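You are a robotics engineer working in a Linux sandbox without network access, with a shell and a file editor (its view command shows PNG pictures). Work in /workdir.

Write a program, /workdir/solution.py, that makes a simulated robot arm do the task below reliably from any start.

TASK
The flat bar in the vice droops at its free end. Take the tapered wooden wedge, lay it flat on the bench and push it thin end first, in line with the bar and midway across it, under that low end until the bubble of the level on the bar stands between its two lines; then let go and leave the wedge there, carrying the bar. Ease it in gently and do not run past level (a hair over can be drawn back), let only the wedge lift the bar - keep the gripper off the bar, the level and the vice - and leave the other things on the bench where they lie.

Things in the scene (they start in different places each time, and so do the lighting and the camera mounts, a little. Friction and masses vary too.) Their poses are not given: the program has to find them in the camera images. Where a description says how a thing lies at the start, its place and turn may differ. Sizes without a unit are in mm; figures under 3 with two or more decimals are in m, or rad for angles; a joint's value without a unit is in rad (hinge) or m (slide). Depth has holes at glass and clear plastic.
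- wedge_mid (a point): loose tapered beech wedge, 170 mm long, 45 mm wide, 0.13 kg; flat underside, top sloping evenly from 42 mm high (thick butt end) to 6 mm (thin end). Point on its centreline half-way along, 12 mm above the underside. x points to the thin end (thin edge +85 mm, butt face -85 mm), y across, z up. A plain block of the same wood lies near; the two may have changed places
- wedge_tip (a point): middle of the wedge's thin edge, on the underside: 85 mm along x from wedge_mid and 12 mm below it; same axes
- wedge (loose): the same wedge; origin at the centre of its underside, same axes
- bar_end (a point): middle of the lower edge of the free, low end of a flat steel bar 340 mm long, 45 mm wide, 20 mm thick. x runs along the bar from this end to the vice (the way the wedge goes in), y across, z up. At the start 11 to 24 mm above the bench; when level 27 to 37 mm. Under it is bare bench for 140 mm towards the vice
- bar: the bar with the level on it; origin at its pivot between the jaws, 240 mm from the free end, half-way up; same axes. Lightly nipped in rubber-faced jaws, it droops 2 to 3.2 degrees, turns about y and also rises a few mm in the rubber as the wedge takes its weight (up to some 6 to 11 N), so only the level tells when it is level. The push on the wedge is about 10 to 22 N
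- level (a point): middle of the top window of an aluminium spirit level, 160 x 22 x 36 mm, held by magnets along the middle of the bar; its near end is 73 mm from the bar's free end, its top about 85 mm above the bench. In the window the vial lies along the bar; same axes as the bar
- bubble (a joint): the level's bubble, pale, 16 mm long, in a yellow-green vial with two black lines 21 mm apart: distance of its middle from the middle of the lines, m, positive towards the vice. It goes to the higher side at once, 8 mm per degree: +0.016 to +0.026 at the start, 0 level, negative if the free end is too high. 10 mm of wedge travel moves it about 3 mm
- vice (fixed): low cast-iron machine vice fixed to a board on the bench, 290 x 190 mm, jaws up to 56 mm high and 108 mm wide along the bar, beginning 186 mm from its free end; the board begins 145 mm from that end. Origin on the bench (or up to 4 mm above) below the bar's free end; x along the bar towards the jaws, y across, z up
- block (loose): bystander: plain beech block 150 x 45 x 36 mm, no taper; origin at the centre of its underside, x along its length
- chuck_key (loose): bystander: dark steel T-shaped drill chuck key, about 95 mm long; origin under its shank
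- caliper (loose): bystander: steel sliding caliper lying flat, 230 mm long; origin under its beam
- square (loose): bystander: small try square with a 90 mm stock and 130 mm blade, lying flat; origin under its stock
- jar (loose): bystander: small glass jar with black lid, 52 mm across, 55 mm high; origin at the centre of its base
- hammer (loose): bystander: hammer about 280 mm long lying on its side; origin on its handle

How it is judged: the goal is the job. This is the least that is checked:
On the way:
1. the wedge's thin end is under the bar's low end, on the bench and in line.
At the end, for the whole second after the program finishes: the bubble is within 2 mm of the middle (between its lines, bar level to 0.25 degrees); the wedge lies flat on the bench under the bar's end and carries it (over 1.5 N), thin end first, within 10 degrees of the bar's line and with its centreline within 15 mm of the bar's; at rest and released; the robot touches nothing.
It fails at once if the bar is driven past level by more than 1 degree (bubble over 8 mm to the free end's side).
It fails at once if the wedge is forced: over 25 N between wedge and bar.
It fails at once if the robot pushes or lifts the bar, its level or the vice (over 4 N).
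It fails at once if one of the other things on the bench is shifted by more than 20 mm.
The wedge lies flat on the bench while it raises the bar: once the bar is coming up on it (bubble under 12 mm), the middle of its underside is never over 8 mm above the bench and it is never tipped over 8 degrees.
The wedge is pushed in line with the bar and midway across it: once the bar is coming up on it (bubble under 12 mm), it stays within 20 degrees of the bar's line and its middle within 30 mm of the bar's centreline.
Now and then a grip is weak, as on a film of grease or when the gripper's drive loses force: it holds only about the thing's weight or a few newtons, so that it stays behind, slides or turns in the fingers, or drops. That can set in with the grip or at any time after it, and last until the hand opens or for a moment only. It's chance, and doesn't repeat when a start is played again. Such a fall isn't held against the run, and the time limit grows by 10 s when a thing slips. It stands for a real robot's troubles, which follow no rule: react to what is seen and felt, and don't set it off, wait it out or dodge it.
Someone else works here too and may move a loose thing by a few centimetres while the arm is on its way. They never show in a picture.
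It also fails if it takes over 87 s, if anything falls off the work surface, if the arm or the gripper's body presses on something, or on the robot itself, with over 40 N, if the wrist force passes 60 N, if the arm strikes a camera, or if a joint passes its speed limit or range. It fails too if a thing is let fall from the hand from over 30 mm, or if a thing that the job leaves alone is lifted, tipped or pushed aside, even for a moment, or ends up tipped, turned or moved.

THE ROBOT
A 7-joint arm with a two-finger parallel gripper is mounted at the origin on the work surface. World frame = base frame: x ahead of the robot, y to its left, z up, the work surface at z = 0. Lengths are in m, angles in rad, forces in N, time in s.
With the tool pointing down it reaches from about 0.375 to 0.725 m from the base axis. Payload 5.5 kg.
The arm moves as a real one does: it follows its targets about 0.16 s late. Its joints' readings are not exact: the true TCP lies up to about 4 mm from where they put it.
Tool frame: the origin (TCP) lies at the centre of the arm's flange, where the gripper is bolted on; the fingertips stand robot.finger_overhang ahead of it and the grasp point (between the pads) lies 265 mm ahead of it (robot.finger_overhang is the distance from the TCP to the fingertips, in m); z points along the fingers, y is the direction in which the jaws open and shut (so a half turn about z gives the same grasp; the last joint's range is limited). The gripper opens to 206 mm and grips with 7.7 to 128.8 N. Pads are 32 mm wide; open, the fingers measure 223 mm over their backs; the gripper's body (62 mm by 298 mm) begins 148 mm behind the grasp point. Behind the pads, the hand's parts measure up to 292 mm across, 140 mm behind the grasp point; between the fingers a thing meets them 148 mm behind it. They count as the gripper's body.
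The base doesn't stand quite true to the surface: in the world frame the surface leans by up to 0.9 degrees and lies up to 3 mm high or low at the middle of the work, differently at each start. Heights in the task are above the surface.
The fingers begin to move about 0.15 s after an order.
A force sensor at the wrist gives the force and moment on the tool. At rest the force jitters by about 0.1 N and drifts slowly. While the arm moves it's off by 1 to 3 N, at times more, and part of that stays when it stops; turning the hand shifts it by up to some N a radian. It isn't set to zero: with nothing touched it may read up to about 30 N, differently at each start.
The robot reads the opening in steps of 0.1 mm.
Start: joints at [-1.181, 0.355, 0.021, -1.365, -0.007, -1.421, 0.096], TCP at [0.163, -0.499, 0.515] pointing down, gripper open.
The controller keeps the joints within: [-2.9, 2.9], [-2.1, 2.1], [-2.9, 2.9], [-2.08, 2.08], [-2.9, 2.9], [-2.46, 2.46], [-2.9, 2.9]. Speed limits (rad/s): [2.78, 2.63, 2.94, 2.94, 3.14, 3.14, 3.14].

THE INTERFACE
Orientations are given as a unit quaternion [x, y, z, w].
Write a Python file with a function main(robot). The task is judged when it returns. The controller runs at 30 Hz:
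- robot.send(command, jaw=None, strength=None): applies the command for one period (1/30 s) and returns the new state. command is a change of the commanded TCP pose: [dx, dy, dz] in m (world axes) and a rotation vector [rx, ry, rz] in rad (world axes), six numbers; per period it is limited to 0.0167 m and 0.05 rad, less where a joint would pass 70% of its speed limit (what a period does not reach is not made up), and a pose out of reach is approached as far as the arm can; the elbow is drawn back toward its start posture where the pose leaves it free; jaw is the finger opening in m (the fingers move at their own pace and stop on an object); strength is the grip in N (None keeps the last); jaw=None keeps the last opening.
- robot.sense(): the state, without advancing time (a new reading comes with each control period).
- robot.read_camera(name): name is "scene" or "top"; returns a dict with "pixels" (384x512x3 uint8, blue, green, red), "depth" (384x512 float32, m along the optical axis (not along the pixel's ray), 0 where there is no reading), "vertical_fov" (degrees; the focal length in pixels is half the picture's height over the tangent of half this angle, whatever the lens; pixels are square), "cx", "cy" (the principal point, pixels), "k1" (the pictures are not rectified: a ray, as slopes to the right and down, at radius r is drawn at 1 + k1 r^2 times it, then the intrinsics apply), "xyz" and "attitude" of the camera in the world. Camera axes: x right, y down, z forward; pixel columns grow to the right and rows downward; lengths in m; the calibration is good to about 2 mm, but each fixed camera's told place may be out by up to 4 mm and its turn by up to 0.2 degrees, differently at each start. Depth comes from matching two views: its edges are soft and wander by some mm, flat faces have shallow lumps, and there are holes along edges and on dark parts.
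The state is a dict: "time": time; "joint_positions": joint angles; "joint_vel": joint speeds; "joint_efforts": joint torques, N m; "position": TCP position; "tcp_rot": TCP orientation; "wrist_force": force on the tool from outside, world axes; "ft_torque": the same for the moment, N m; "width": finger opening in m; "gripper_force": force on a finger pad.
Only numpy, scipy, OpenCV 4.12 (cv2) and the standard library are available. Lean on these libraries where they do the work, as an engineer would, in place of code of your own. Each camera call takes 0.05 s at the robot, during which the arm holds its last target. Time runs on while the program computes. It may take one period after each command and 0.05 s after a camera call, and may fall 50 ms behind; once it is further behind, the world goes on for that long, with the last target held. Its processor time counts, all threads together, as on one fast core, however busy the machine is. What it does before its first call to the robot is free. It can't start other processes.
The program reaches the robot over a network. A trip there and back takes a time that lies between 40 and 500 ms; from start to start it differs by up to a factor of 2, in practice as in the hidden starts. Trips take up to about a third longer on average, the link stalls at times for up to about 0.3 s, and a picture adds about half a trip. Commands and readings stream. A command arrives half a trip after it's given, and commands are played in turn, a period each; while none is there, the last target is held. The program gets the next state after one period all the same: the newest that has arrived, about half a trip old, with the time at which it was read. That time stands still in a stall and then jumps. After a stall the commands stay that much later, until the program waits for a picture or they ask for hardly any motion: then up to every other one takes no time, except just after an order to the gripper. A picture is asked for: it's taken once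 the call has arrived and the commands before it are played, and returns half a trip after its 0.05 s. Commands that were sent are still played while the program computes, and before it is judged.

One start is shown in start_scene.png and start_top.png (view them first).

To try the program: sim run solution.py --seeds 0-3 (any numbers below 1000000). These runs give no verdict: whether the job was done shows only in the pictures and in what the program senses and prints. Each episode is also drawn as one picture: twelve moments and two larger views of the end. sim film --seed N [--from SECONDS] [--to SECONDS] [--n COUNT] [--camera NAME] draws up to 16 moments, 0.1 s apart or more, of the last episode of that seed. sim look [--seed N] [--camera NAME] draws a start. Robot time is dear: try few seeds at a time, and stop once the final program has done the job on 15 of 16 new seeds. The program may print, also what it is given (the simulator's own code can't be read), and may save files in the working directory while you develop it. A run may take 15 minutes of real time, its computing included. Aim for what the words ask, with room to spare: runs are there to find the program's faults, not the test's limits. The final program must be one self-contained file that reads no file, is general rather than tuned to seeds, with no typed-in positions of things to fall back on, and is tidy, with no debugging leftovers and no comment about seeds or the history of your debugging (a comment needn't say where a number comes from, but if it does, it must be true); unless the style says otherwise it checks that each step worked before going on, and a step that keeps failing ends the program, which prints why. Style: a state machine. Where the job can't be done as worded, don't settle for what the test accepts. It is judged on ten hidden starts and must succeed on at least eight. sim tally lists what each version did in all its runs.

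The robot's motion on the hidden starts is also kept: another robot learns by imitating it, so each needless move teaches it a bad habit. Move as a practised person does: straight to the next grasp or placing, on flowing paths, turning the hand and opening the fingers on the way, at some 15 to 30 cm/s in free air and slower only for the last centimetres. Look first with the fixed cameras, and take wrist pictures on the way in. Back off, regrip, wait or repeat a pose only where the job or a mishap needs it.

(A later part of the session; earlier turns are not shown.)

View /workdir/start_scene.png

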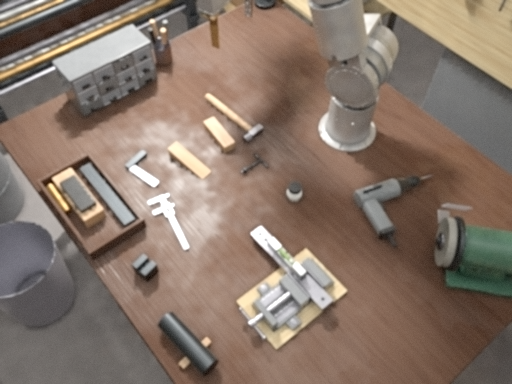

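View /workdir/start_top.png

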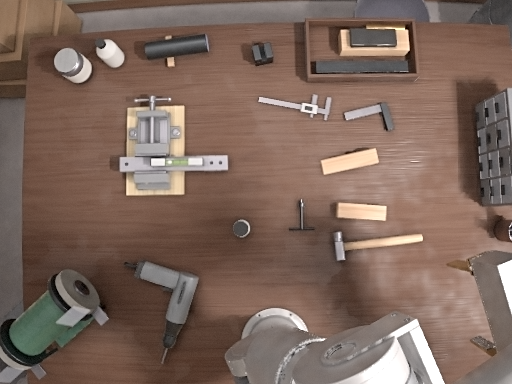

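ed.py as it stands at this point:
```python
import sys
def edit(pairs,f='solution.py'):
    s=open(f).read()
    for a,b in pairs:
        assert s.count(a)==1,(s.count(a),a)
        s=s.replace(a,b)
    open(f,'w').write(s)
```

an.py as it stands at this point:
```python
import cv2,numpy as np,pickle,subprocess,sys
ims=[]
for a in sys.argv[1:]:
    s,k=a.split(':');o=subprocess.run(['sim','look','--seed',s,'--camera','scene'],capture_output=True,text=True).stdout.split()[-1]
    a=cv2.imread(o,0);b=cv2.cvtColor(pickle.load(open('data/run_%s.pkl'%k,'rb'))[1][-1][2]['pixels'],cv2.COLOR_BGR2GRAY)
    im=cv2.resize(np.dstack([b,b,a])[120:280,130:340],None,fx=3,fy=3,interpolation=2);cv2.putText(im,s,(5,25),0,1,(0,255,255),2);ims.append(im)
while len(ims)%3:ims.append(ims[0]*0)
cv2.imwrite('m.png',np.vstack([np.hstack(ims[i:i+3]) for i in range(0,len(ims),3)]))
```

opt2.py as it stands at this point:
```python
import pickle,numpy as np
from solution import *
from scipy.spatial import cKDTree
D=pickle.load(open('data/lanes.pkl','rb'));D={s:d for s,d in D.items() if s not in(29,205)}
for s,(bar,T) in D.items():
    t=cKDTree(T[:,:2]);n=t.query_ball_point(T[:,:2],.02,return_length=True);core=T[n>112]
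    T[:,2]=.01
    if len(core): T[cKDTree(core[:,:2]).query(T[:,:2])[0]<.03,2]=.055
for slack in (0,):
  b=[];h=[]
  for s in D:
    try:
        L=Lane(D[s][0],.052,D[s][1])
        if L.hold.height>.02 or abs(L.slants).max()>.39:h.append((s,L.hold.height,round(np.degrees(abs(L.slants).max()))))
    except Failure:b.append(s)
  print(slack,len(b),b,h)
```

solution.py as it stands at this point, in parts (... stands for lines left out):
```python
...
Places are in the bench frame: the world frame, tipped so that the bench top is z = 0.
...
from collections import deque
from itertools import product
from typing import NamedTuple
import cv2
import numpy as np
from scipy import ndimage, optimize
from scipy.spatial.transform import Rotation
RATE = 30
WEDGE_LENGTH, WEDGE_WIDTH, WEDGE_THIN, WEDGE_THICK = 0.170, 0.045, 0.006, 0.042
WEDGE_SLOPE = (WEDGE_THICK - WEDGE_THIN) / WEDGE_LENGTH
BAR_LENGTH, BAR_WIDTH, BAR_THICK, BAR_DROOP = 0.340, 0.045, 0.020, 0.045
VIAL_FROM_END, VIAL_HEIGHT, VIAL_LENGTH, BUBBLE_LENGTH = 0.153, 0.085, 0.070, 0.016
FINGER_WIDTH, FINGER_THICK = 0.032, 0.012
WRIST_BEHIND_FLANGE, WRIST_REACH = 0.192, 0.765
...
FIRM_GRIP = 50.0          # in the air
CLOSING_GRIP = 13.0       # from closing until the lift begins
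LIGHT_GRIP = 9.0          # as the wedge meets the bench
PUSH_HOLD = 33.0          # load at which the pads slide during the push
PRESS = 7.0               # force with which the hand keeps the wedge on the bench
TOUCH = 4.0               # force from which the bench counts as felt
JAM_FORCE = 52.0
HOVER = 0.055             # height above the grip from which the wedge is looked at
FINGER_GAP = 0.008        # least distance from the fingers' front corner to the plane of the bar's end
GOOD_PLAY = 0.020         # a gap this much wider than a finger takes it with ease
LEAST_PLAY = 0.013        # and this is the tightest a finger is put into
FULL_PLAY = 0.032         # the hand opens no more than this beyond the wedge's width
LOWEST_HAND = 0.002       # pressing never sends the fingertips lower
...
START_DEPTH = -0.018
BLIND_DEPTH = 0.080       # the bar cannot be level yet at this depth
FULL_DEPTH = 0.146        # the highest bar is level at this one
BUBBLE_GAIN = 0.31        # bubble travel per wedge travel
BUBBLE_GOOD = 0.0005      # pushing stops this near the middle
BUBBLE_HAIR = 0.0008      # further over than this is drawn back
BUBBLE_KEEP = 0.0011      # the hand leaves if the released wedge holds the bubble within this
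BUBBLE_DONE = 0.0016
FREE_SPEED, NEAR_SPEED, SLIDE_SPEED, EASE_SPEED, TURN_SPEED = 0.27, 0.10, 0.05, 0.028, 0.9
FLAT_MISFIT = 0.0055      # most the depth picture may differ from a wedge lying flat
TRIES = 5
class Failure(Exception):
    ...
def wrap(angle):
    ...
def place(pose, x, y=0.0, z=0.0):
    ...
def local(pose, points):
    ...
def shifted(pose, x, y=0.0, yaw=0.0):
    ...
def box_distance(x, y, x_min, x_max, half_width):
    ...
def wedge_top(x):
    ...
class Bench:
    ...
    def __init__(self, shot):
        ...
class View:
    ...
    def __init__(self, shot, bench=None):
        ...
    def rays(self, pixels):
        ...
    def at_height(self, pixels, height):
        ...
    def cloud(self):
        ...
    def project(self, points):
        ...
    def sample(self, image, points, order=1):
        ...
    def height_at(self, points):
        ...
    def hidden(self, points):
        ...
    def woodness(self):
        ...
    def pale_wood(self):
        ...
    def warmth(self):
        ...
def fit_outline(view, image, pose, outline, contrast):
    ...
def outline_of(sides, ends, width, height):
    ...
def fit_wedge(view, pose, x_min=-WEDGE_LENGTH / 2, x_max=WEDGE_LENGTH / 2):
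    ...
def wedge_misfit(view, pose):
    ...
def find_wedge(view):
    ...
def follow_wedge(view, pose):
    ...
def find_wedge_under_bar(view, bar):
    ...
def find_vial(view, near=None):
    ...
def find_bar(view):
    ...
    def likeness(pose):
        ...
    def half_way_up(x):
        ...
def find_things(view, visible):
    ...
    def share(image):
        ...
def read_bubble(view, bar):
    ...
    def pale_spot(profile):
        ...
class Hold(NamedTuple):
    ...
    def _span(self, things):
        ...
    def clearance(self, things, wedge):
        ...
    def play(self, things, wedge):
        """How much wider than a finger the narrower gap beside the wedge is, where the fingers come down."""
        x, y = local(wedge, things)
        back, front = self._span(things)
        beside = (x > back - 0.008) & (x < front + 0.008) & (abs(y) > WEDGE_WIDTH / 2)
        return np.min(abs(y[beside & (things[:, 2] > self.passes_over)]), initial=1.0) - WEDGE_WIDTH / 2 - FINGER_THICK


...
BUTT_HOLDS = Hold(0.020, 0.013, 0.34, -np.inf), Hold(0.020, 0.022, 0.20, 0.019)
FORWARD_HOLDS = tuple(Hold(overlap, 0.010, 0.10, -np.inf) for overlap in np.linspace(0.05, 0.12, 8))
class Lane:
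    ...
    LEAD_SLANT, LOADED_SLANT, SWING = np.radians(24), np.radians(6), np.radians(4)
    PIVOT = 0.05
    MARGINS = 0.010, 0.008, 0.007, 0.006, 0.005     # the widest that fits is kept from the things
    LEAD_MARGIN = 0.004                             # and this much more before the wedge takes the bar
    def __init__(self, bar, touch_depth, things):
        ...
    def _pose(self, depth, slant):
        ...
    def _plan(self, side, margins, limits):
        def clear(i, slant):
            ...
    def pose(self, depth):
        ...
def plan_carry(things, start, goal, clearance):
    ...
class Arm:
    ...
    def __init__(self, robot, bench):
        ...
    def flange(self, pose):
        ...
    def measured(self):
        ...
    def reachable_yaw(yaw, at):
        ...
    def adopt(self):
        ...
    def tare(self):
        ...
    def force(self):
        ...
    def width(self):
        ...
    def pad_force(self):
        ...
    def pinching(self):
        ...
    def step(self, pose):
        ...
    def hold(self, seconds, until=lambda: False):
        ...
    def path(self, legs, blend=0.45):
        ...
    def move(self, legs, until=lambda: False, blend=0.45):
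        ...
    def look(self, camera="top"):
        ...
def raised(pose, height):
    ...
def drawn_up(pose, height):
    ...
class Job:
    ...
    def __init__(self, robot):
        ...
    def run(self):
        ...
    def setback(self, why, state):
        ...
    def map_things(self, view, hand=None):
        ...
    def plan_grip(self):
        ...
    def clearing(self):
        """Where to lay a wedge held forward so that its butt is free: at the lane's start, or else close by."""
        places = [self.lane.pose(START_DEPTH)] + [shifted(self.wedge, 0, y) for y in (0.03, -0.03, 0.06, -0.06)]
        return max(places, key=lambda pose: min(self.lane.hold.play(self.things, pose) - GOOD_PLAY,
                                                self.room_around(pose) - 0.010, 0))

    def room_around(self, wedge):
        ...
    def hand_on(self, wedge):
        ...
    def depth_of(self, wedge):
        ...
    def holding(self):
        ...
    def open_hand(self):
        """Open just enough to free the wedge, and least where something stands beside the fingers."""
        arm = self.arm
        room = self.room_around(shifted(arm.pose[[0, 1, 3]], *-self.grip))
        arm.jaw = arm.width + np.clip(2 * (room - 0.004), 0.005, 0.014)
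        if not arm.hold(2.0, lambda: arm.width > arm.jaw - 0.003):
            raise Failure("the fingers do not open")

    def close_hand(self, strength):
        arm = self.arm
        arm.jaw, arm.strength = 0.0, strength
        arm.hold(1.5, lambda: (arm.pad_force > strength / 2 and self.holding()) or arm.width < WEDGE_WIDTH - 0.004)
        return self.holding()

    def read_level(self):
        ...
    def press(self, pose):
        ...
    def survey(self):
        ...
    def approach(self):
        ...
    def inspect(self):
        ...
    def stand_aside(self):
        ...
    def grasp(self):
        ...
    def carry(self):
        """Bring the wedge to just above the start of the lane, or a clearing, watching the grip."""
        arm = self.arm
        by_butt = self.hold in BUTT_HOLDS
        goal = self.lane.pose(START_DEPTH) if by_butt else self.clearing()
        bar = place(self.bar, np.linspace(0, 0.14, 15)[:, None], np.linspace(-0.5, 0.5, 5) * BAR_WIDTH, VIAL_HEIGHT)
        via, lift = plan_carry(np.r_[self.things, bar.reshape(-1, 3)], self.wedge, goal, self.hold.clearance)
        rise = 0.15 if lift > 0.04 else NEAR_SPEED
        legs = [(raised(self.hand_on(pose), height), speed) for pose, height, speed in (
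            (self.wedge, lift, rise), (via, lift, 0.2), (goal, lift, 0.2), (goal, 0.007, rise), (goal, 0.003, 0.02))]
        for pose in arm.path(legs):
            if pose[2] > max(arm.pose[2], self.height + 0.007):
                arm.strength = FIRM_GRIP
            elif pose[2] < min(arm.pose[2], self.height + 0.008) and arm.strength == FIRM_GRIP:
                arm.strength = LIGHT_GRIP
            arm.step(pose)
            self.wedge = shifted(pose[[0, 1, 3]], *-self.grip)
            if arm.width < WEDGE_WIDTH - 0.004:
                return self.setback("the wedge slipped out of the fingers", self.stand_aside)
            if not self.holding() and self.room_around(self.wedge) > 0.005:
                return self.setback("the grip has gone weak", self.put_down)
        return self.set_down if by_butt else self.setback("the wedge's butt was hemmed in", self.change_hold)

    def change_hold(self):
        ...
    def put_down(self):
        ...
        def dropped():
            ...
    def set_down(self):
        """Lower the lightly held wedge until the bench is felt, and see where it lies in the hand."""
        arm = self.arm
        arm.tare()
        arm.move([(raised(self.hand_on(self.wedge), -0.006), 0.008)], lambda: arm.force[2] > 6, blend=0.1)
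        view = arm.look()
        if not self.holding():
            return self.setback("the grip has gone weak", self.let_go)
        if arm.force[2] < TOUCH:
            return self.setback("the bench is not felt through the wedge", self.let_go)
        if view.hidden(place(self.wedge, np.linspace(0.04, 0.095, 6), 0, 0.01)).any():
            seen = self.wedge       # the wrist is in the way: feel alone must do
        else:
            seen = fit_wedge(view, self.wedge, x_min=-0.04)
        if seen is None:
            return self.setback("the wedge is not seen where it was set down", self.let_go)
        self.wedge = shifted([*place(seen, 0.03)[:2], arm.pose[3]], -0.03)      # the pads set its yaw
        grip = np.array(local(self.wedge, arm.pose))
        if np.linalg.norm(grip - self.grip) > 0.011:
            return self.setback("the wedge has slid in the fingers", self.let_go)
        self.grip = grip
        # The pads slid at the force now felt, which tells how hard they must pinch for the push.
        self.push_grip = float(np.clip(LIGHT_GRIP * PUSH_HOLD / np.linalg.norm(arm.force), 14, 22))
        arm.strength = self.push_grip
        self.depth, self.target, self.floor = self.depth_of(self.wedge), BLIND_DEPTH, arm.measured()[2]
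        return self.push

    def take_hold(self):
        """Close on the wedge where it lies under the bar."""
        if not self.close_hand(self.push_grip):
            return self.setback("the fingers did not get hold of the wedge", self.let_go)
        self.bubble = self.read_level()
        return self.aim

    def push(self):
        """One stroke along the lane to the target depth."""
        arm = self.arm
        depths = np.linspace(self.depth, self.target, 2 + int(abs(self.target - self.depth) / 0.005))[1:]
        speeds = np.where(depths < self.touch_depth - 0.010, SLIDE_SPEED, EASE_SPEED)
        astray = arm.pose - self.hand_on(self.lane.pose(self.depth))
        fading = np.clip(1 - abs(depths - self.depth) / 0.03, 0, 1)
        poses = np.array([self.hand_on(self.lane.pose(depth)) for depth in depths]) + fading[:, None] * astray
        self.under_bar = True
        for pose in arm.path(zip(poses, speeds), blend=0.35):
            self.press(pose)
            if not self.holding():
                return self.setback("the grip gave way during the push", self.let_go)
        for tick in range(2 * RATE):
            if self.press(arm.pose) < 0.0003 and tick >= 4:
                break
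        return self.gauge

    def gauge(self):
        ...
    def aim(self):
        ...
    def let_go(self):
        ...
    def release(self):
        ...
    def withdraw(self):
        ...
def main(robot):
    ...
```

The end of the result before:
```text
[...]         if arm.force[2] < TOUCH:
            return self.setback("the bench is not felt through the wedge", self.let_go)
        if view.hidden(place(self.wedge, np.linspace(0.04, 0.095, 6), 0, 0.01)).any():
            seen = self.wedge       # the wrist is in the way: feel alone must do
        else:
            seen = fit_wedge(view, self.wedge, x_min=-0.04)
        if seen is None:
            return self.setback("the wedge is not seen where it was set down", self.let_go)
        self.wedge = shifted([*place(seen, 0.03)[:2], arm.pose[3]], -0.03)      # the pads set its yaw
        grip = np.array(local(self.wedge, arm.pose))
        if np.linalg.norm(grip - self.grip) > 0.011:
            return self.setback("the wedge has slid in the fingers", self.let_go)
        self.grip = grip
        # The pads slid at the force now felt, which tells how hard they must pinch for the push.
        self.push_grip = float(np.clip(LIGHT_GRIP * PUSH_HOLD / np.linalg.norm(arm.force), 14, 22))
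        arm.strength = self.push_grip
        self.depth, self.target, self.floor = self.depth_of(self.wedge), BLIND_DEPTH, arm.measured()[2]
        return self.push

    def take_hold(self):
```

```bash
cd /workdir && python - <<'E'
from ed import edit
edit([('''        return np.min(abs(y[beside & (things[:, 2] > self.passes_over)]), initial=1.0) - WEDGE_WIDTH / 2 - FINGER_THICK
''','''        tall = things[:, 2] > max(self.passes_over, 0.006)
        return np.min(abs(y[beside & tall]), initial=1.0) - WEDGE_WIDTH / 2 - FINGER_THICK
''')])
E
awk 'length>120' solution.py; sim run solution.py --seeds 4000-4015 > r4.txt; grep -v -E ' s  (aim|survey|approach|gauge|push|grasp|carry|set_down|inspect|release|withdraw)|drawn|printed' r4.txt | sed 's/peaks (.*limit)://; s/^ *bubble//' | tr '\n' ' ' | sed 's/seed /\nseed /g; s/  */ /g; s/, [0-9.]* s of it while the program computed//g'; echo; sim tally | tail -1; grep drawn r4.txt | head -3
```

```text

seed 4000: ran (21.91 s) {'wrist_N': 26.63, 'joint_speed': 0.23}; upsets: ['wedge was moved 28 mm at 2.3 s'] +11.5 mm +0.7 mm +0.8 mm +0.4 mm +0.6 mm +0.6 mm done: the wedge carries the bar level 
seed 4001: ran (1.87 s) {'wrist_N': 0.05, 'joint_speed': 0.0} stopped: something lies in front of the bar, so the wedge cannot be pushed in line without moving it 
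seed 4002: ran (1.88 s) {'wrist_N': 0.06, 'joint_speed': 0.0} stopped: something lies in front of the bar, so the wedge cannot be pushed in line without moving it 
seed 4003: ran (18.69 s) {'wrist_N': 31.62, 'joint_speed': 0.21} +9.1 mm +1.7 mm +0.1 mm +0.2 mm +0.2 mm done: the wedge carries the bar level 
seed 4004: ran (19.42 s) {'wrist_N': 33.11, 'joint_speed': 0.22}; upsets: ['wedge was moved 32 mm at 2.1 s'] +11.0 mm +0.8 mm +0.2 mm +0.2 mm -0.3 mm done: the wedge carries the bar level 
seed 4005: ran (18.97 s) {'wrist_N': 30.01, 'joint_speed': 0.2} +11.2 mm +1.3 mm +0.2 mm +0.2 mm -0.0 mm done: the wedge carries the bar level 
seed 4006: ran (19.31 s) {'wrist_N': 33.69, 'joint_speed': 0.2} +14.5 mm +1.3 mm +0.1 mm +0.1 mm +0.1 mm done: the wedge carries the bar level 
seed 4007: ran (1.82 s) {'wrist_N': 0.05, 'joint_speed': 0.0} stopped: something lies in front of the bar, so the wedge cannot be pushed in line without moving it 
seed 4008: ran (22.42 s) {'wrist_N': 33.42, 'joint_speed': 0.17}; upsets: ['wedge was moved 23 mm at 2.2 s'] +11.4 mm +2.4 mm -0.2 mm -0.2 mm -0.2 mm done: the wedge carries the bar level 
seed 4009: ran (17.93 s) {'wrist_N': 32.28, 'joint_speed': 0.23} +8.4 mm +0.2 mm +0.2 mm +0.1 mm done: the wedge carries the bar level 
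seed 4010: ran (20.88 s) {'wrist_N': 31.56, 'joint_speed': 0.2}; upsets: ['wedge was moved 19 mm at 2.4 s'] +10.9 mm +1.9 mm +0.1 mm +0.2 mm +0.1 mm done: the wedge carries the bar level 
seed 4011: ran (25.17 s) {'wrist_N': 34.14, 'joint_speed': 0.21}; upsets: ['wedge was moved 21 mm at 2.4 s'] the wedge's butt was hemmed in 8.0 s change_hold +11.8 mm +1.4 mm +0.3 mm +0.3 mm +0.9 mm done: the wedge carries the bar level 
seed 4012: ran (19.5 s) {'wrist_N': 35.28, 'joint_speed': 0.23} +14.1 mm +1.5 mm +0.4 mm +0.4 mm +0.4 mm done: the wedge carries the bar level 
seed 4013: ran (40.17 s) {'wrist_N': 15.66, 'joint_speed': 0.19} the bench is not felt through the wedge 9.3 s let_go the wedge's butt was hemmed in 14.4 s change_hold the wedge's butt was hemmed in 20.5 s change_hold the wedge's butt was hemmed in 26.5 s change_hold the wedge's butt was hemmed in 32.6 s change_hold stopped: the wedge's butt was hemmed in, 5 times 
seed 4014: ran (27.65 s) {'wrist_N': 32.8, 'joint_speed': 0.22}; upsets: ['wedge was moved 34 mm at 2.1 s'] the bench is not felt through the wedge 8.7 s let_go +13.7 mm +1.6 mm -0.4 mm -0.5 mm -0.2 mm done: the wedge carries the bar level 
seed 4015: ran (19.09 s) {'wrist_N': 32.09, 'joint_speed': 0.2} +9.3 mm +0.9 mm +0.4 mm +0.2 mm +0.3 mm done: the wedge carries the bar level 16 run 
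version 22, solution.py as it stands: 16 runs, on seeds 4000-4015; peak wrist force 35 N, highest fall 0 mm, largest shift of a thing to be left alone 0 mm
seed 4000 drawn, picture: /workdir/pics/film_138_4000.png
seed 4003 drawn, picture: /workdir/pics/film_138_4003.png
seed 4004 drawn, picture: /workdir/pics/film_138_4004.png
```

```bash
cd /workdir && cat solution.py wrap.txt > dev.py; sim run dev.py --seeds 4001,4002,4007,4013,4011 > r.txt;  grep -v -E ' s  (aim|survey|approach|gauge|push|grasp|carry|set_down|inspect|release|withdraw)|drawn|printed|peaks' r.txt
cat > ln2.py <<'E'
import pickle,cv2,numpy as np,sys
from solution import *
ims=[]
for k in sys.argv[1:]:
    log,p=pickle.load(open('data/run_%s.pkl'%k,'rb'));b=Bench(p[0][2]);J=Job(None);v=View(p[0][2],b);bar,h=find_bar(v);J.bar=bar;J.wedge=find_wedge(v);J.map_things(v)
    X,Y=np.meshgrid(np.arange(-520,100)*.00075,np.arange(-200,200)*.00075)
    P=place(bar,X,Y,.02);im=np.dstack([v.sample(c,P,order=3) for c in(v.blue,v.green,v.red)]).clip(0,255).astype(np.uint8)
    x,y=local(bar,J.things)
    for a,c in zip(x/.00075+520,y/.00075+200): cv2.circle(im,(int(a),int(c)),0,(255,0,0))
    for yy in(-46,-30,30,46):cv2.line(im,(260,200+yy),(520,200+yy),(0,255,255) if abs(yy)>40 else (0,0,255))
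    cv2.putText(im,'%s touch %.0f bub %.0f'%(k,(h-.006)/.2118*1000,read_bubble(v,bar)[0]*1000),(5,20),0,.7,(0,255,255),2);ims.append(im)
while len(ims)%3:ims.append(im*0)
cv2.imwrite('m.png',np.vstack([np.hstack(ims[i:i+3]) for i in range(0,len(ims),3)]))
E
python ln2.py $(grep '  key' r.txt | awk '{print $2}')
```

View /workdir/m.png

View /workdir/pics/film_138_4013.png

```text
seed 4001: ran (2.33 s, 0.16 s of it while the program computed)
    stopped: something lies in front of the bar, so the wedge cannot be pushed in line without moving it
    key 14476
seed 4002: ran (2.38 s, 0.17 s of it while the program computed)
    stopped: something lies in front of the bar, so the wedge cannot be pushed in line without moving it
    key 25067
seed 4007: ran (2.23 s, 0.17 s of it while the program computed)
    stopped: something lies in front of the bar, so the wedge cannot be pushed in line without moving it
    key 17506
seed 4013: ran (19.74 s, 0.22 s of it while the program computed)
             bubble +10.7 mm
             bubble +0.4 mm
             bubble -0.2 mm
             bubble -0.1 mm
             bubble -0.1 mm
    done: the wedge carries the bar level
    key 35998
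seed 4011: ran (25.7 s, 0.29 s of it while the program computed)
             the wedge's butt was hemmed in
      8.0 s  change_hold
             bubble +12.2 mm
             bubble +1.7 mm
             bubble +0.2 mm
             bubble +0.1 mm
             bubble +0.8 mm
    done: the wedge carries the bar level
    key 64513
5 run
```

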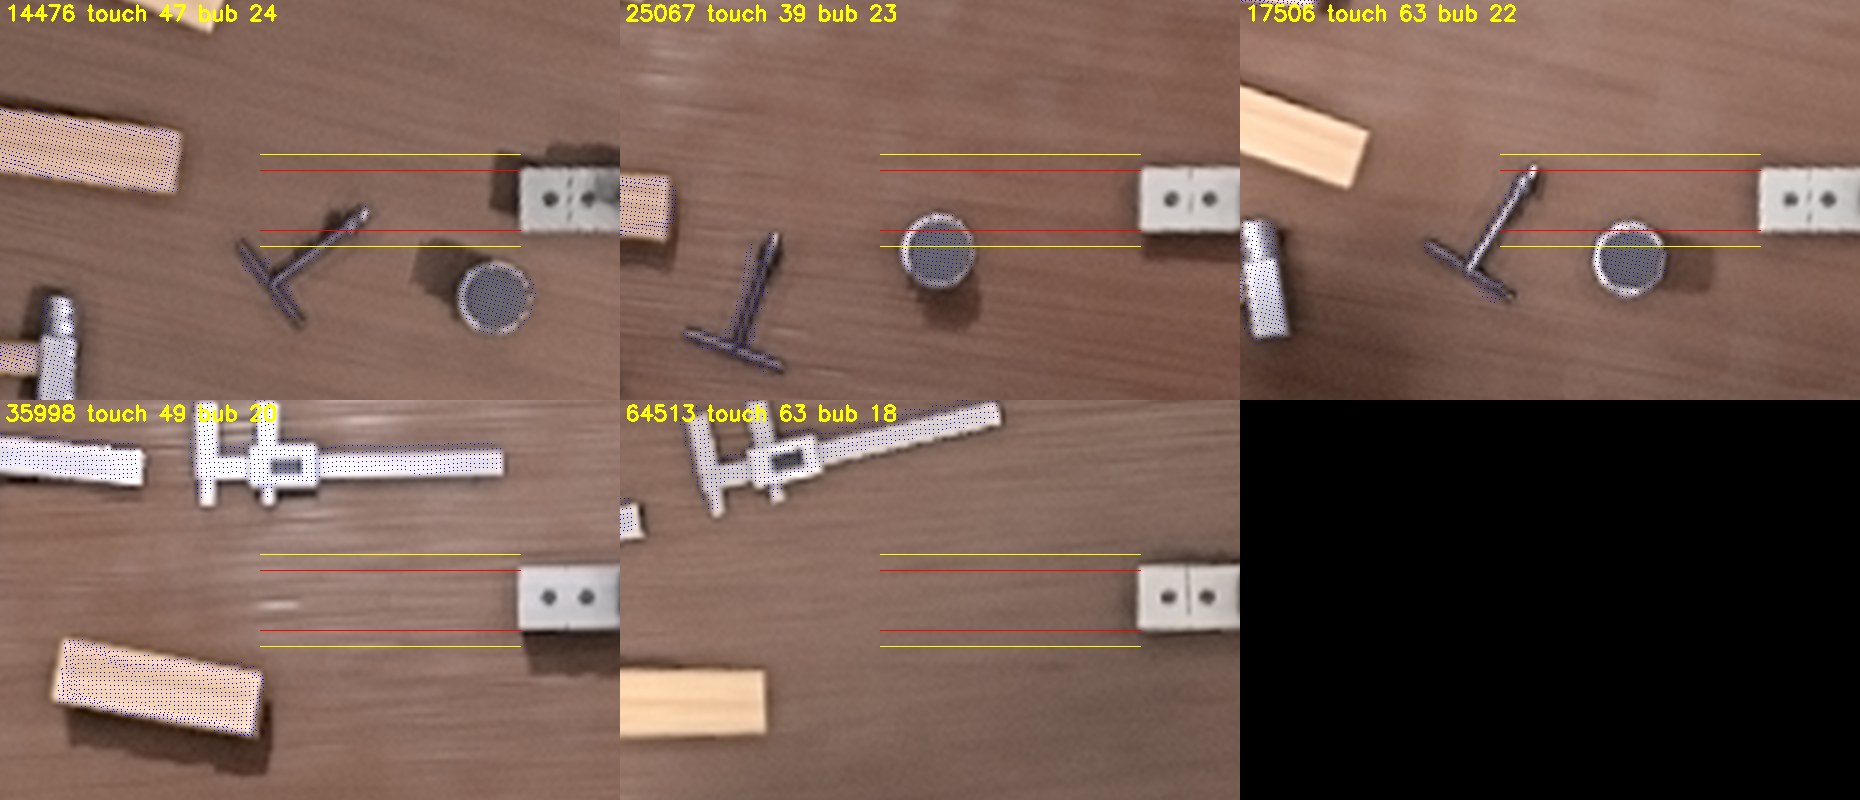

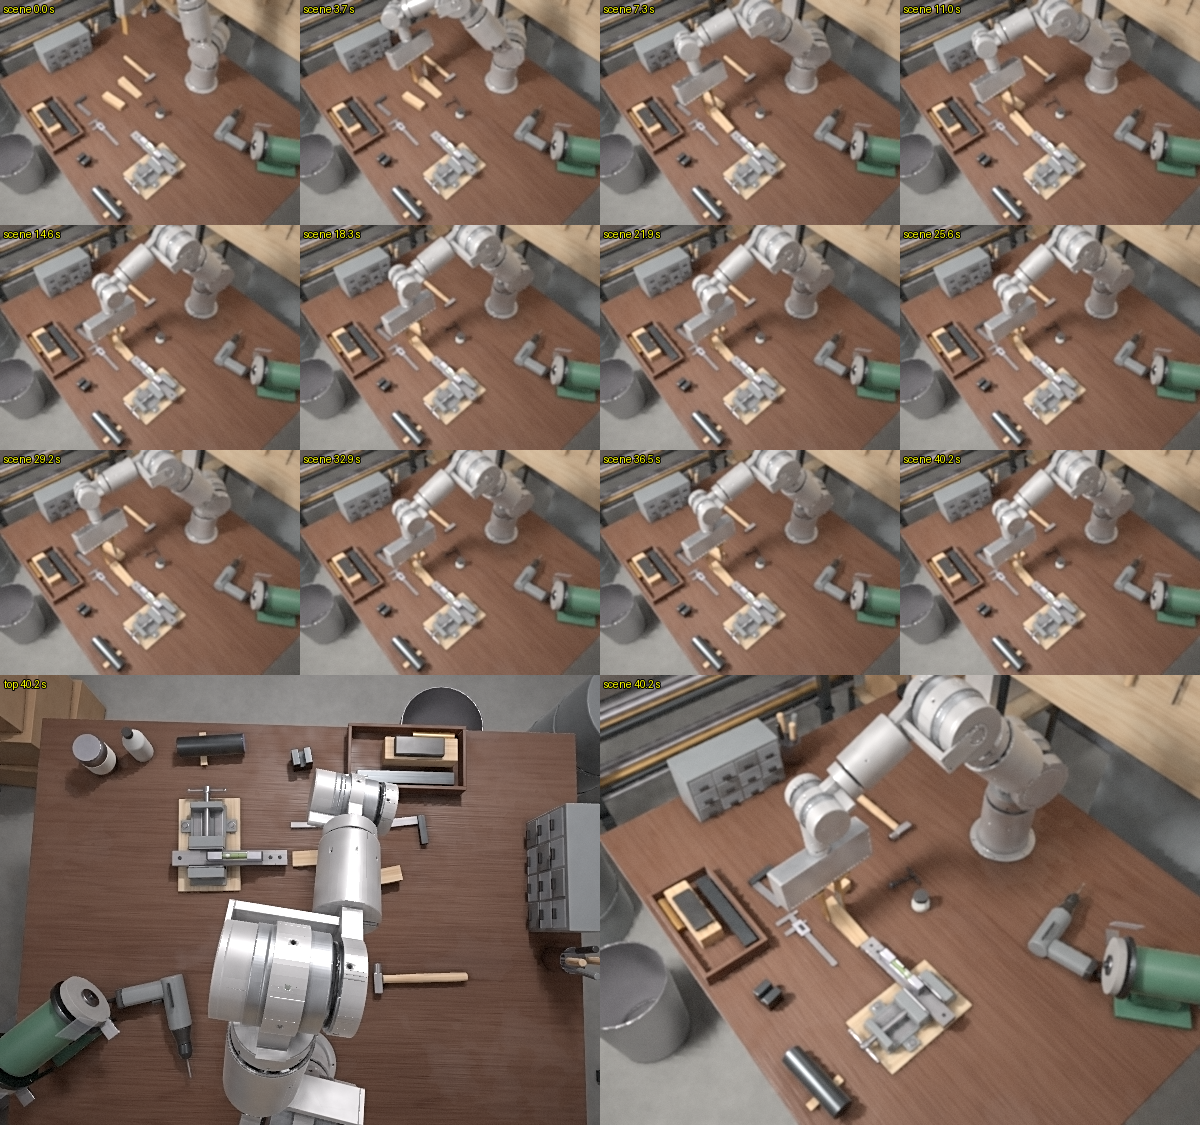

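```bash
cd /workdir && cp solution.py v22.py && python - <<'E'
from ed import edit
edit([
('''        places = [self.lane.pose(START_DEPTH)] + [shifted(self.wedge, 0, y) for y in (0.03, -0.03, 0.06, -0.06)]
''','''        places = [shifted(self.wedge, 0, side * step) for step in (0.03, 0.015, 0.06) for side in (1, -1)]
        start = self.lane.pose(START_DEPTH)
        if np.linalg.norm((start - self.wedge)[:2]) > 0.03:
            places.insert(0, start)
'''),
('''                return self.setback("the grip has gone weak", self.put_down)
        return''','''                return self.setback("the grip has gone weak", self.put_down)
        arm.tare()
        return'''),
('''        arm = self.arm
        arm.tare()
        arm.move([(raised(self.hand_on(self.wedge), -0.006)''','''        arm = self.arm
        arm.move([(raised(self.hand_on(self.wedge), -0.006)'''),
('''        if not self.holding():
            return self.setback("the grip has gone weak", self.let_go)
        if arm.force[2] < TOUCH:
            return self.setback("the bench is not felt through the wedge", self.let_go)
''','''        if arm.width < WEDGE_WIDTH - 0.004:
            return self.setback("the wedge slipped out of the fingers", self.stand_aside)
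        if not self.holding() or arm.force[2] < TOUCH:
            return self.setback("the grip is too weak to press the wedge down", self.regrip)
'''),
('''    def take_hold(self):''','''    def regrip(self):
        """Open and close again on the wedge where it was set down, and begin to press it onto the bench."""
        arm = self.arm
        self.open_hand()
        grip = self.hand_on(self.wedge)
        arm.move([(raised(grip, 0.004), 0.05)], blend=0.2)
        arm.hold(0.3)
        arm.tare()
        if not self.close_hand(LIGHT_GRIP):
            return self.setback("the fingers did not get hold of the wedge", self.let_go)
        arm.move([(raised(grip, 0.001), 0.008)], blend=0.1)
        return self.set_down

    def take_hold(self):'''),
])
E
cat > weak.txt <<'E'

_sd = Job.set_down
def set_down(self):
    r = _sd(self)
    if not hasattr(self,'once') and r == self.push:
        self.once=1; self.arm.strength=LIGHT_GRIP
        return self.setback('faked weak grip', self.regrip)
    print('         push grip', self.push_grip, self.grip, self.arm.force)
    return r
Job.set_down=set_down
E
cat solution.py weak.txt wrap.txt > devf.py; sim run devf.py --seeds 4013,2008 | grep -v -E ' s  (aim|gauge)'; sim tally | tail -2
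cat > opt3.py <<'E'
import pickle,numpy as np,solution as S
from solution import *
from scipy.spatial import cKDTree
D=pickle.load(open('data/lanes.pkl','rb'));D={s:d for s,d in D.items() if s not in(29,205)}
for s,(bar,T) in D.items():
    t=cKDTree(T[:,:2]);n=t.query_ball_point(T[:,:2],.02,return_length=True);core=T[n>112]
    T[:,2]=.01
    if len(core): T[cKDTree(core[:,:2]).query(T[:,:2])[0]<.03,2]=.055
for touch in(.04,.052,.065,.075):
  b=[]
  for s in D:
    try: Lane(D[s][0],touch,D[s][1])
    except Failure:b.append(s)
  print(touch,len(b),b)
E
python opt3.py
```

```text
seed 4013: ran (26.9 s, 0.28 s of it while the program computed)
  peaks (forces smoothed over 0.04 s; joint_speed as a share of its limit): {'wrist_N': 33.72, 'joint_speed': 0.16}
  printed:
      0.0 s  survey
      0.5 s  approach
      2.4 s  inspect
      3.0 s  grasp
      4.7 s  carry
      7.7 s  set_down
             the grip is too weak to press the wedge down
             push grip 17.0 [-0.08008407  0.        ] [0.77590126 1.0382108  2.77148042]
      9.4 s  regrip
     11.7 s  set_down
             faked weak grip
     12.7 s  regrip
     15.0 s  set_down
             push grip 15.920212371166912 [-0.0804378   0.00032147] [ 0.92889391 -3.9411364  18.21080451]
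     16.0 s  push
             bubble +10.0 mm
     19.6 s  push
             bubble +1.1 mm
     21.6 s  push
             bubble -0.1 mm
     22.7 s  release
             bubble +0.3 mm
     23.6 s  withdraw
             bubble +0.2 mm
    done: the wedge carries the bar level
    key 35998
seed 2008: ran (25.04 s, 0.26 s of it while the program computed)
  peaks (forces smoothed over 0.04 s; joint_speed as a share of its limit): {'wrist_N': 32.81, 'joint_speed': 0.23}
  printed:
      0.0 s  survey
      0.5 s  approach
      2.9 s  inspect
      3.5 s  grasp
      5.2 s  carry
      6.9 s  set_down
             faked weak grip
      8.6 s  regrip
     10.9 s  set_down
             push grip 15.233603585493498 [-0.08281336 -0.00305339] [-4.1926928  -1.48921629 18.98188813]
     11.9 s  push
             bubble +14.3 mm
     16.7 s  push
             bubble +3.0 mm
     19.2 s  push
             bubble +0.3 mm
     20.5 s  release
             bubble +0.1 mm
     21.6 s  withdraw
             bubble +0.3 mm
    done: the wedge carries the bar level
    key 60115
seed 2008 drawn, picture: /workdir/pics/film_145_2008.png
seed 4013 drawn, picture: /workdir/pics/film_145_4013.png
2 run
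version 24, devf.py: 2 runs, on seeds 2008,4013; peak wrist force 34 N, highest fall 0 mm, largest shift of a thing to be left alone 0 mm
The program as it stands hasn't run.
0.04 22 [19, 22, 33, 39, 58, 86, 94, 102, 123, 135, 157, 173, 175, 182, 184, 186, 187, 190, 192, 202, 206, 209]
0.052 22 [19, 22, 33, 39, 58, 86, 94, 102, 123, 135, 157, 173, 175, 182, 184, 186, 187, 190, 192, 202, 206, 209]
0.065 22 [19, 22, 33, 39, 58, 86, 94, 102, 123, 135, 157, 173, 175, 182, 184, 186, 187, 190, 192, 202, 206, 209]
0.075 22 [19, 22, 33, 39, 58, 86, 94, 102, 123, 135, 157, 173, 175, 182, 184, 186, 187, 190, 192, 202, 206, 209]
```

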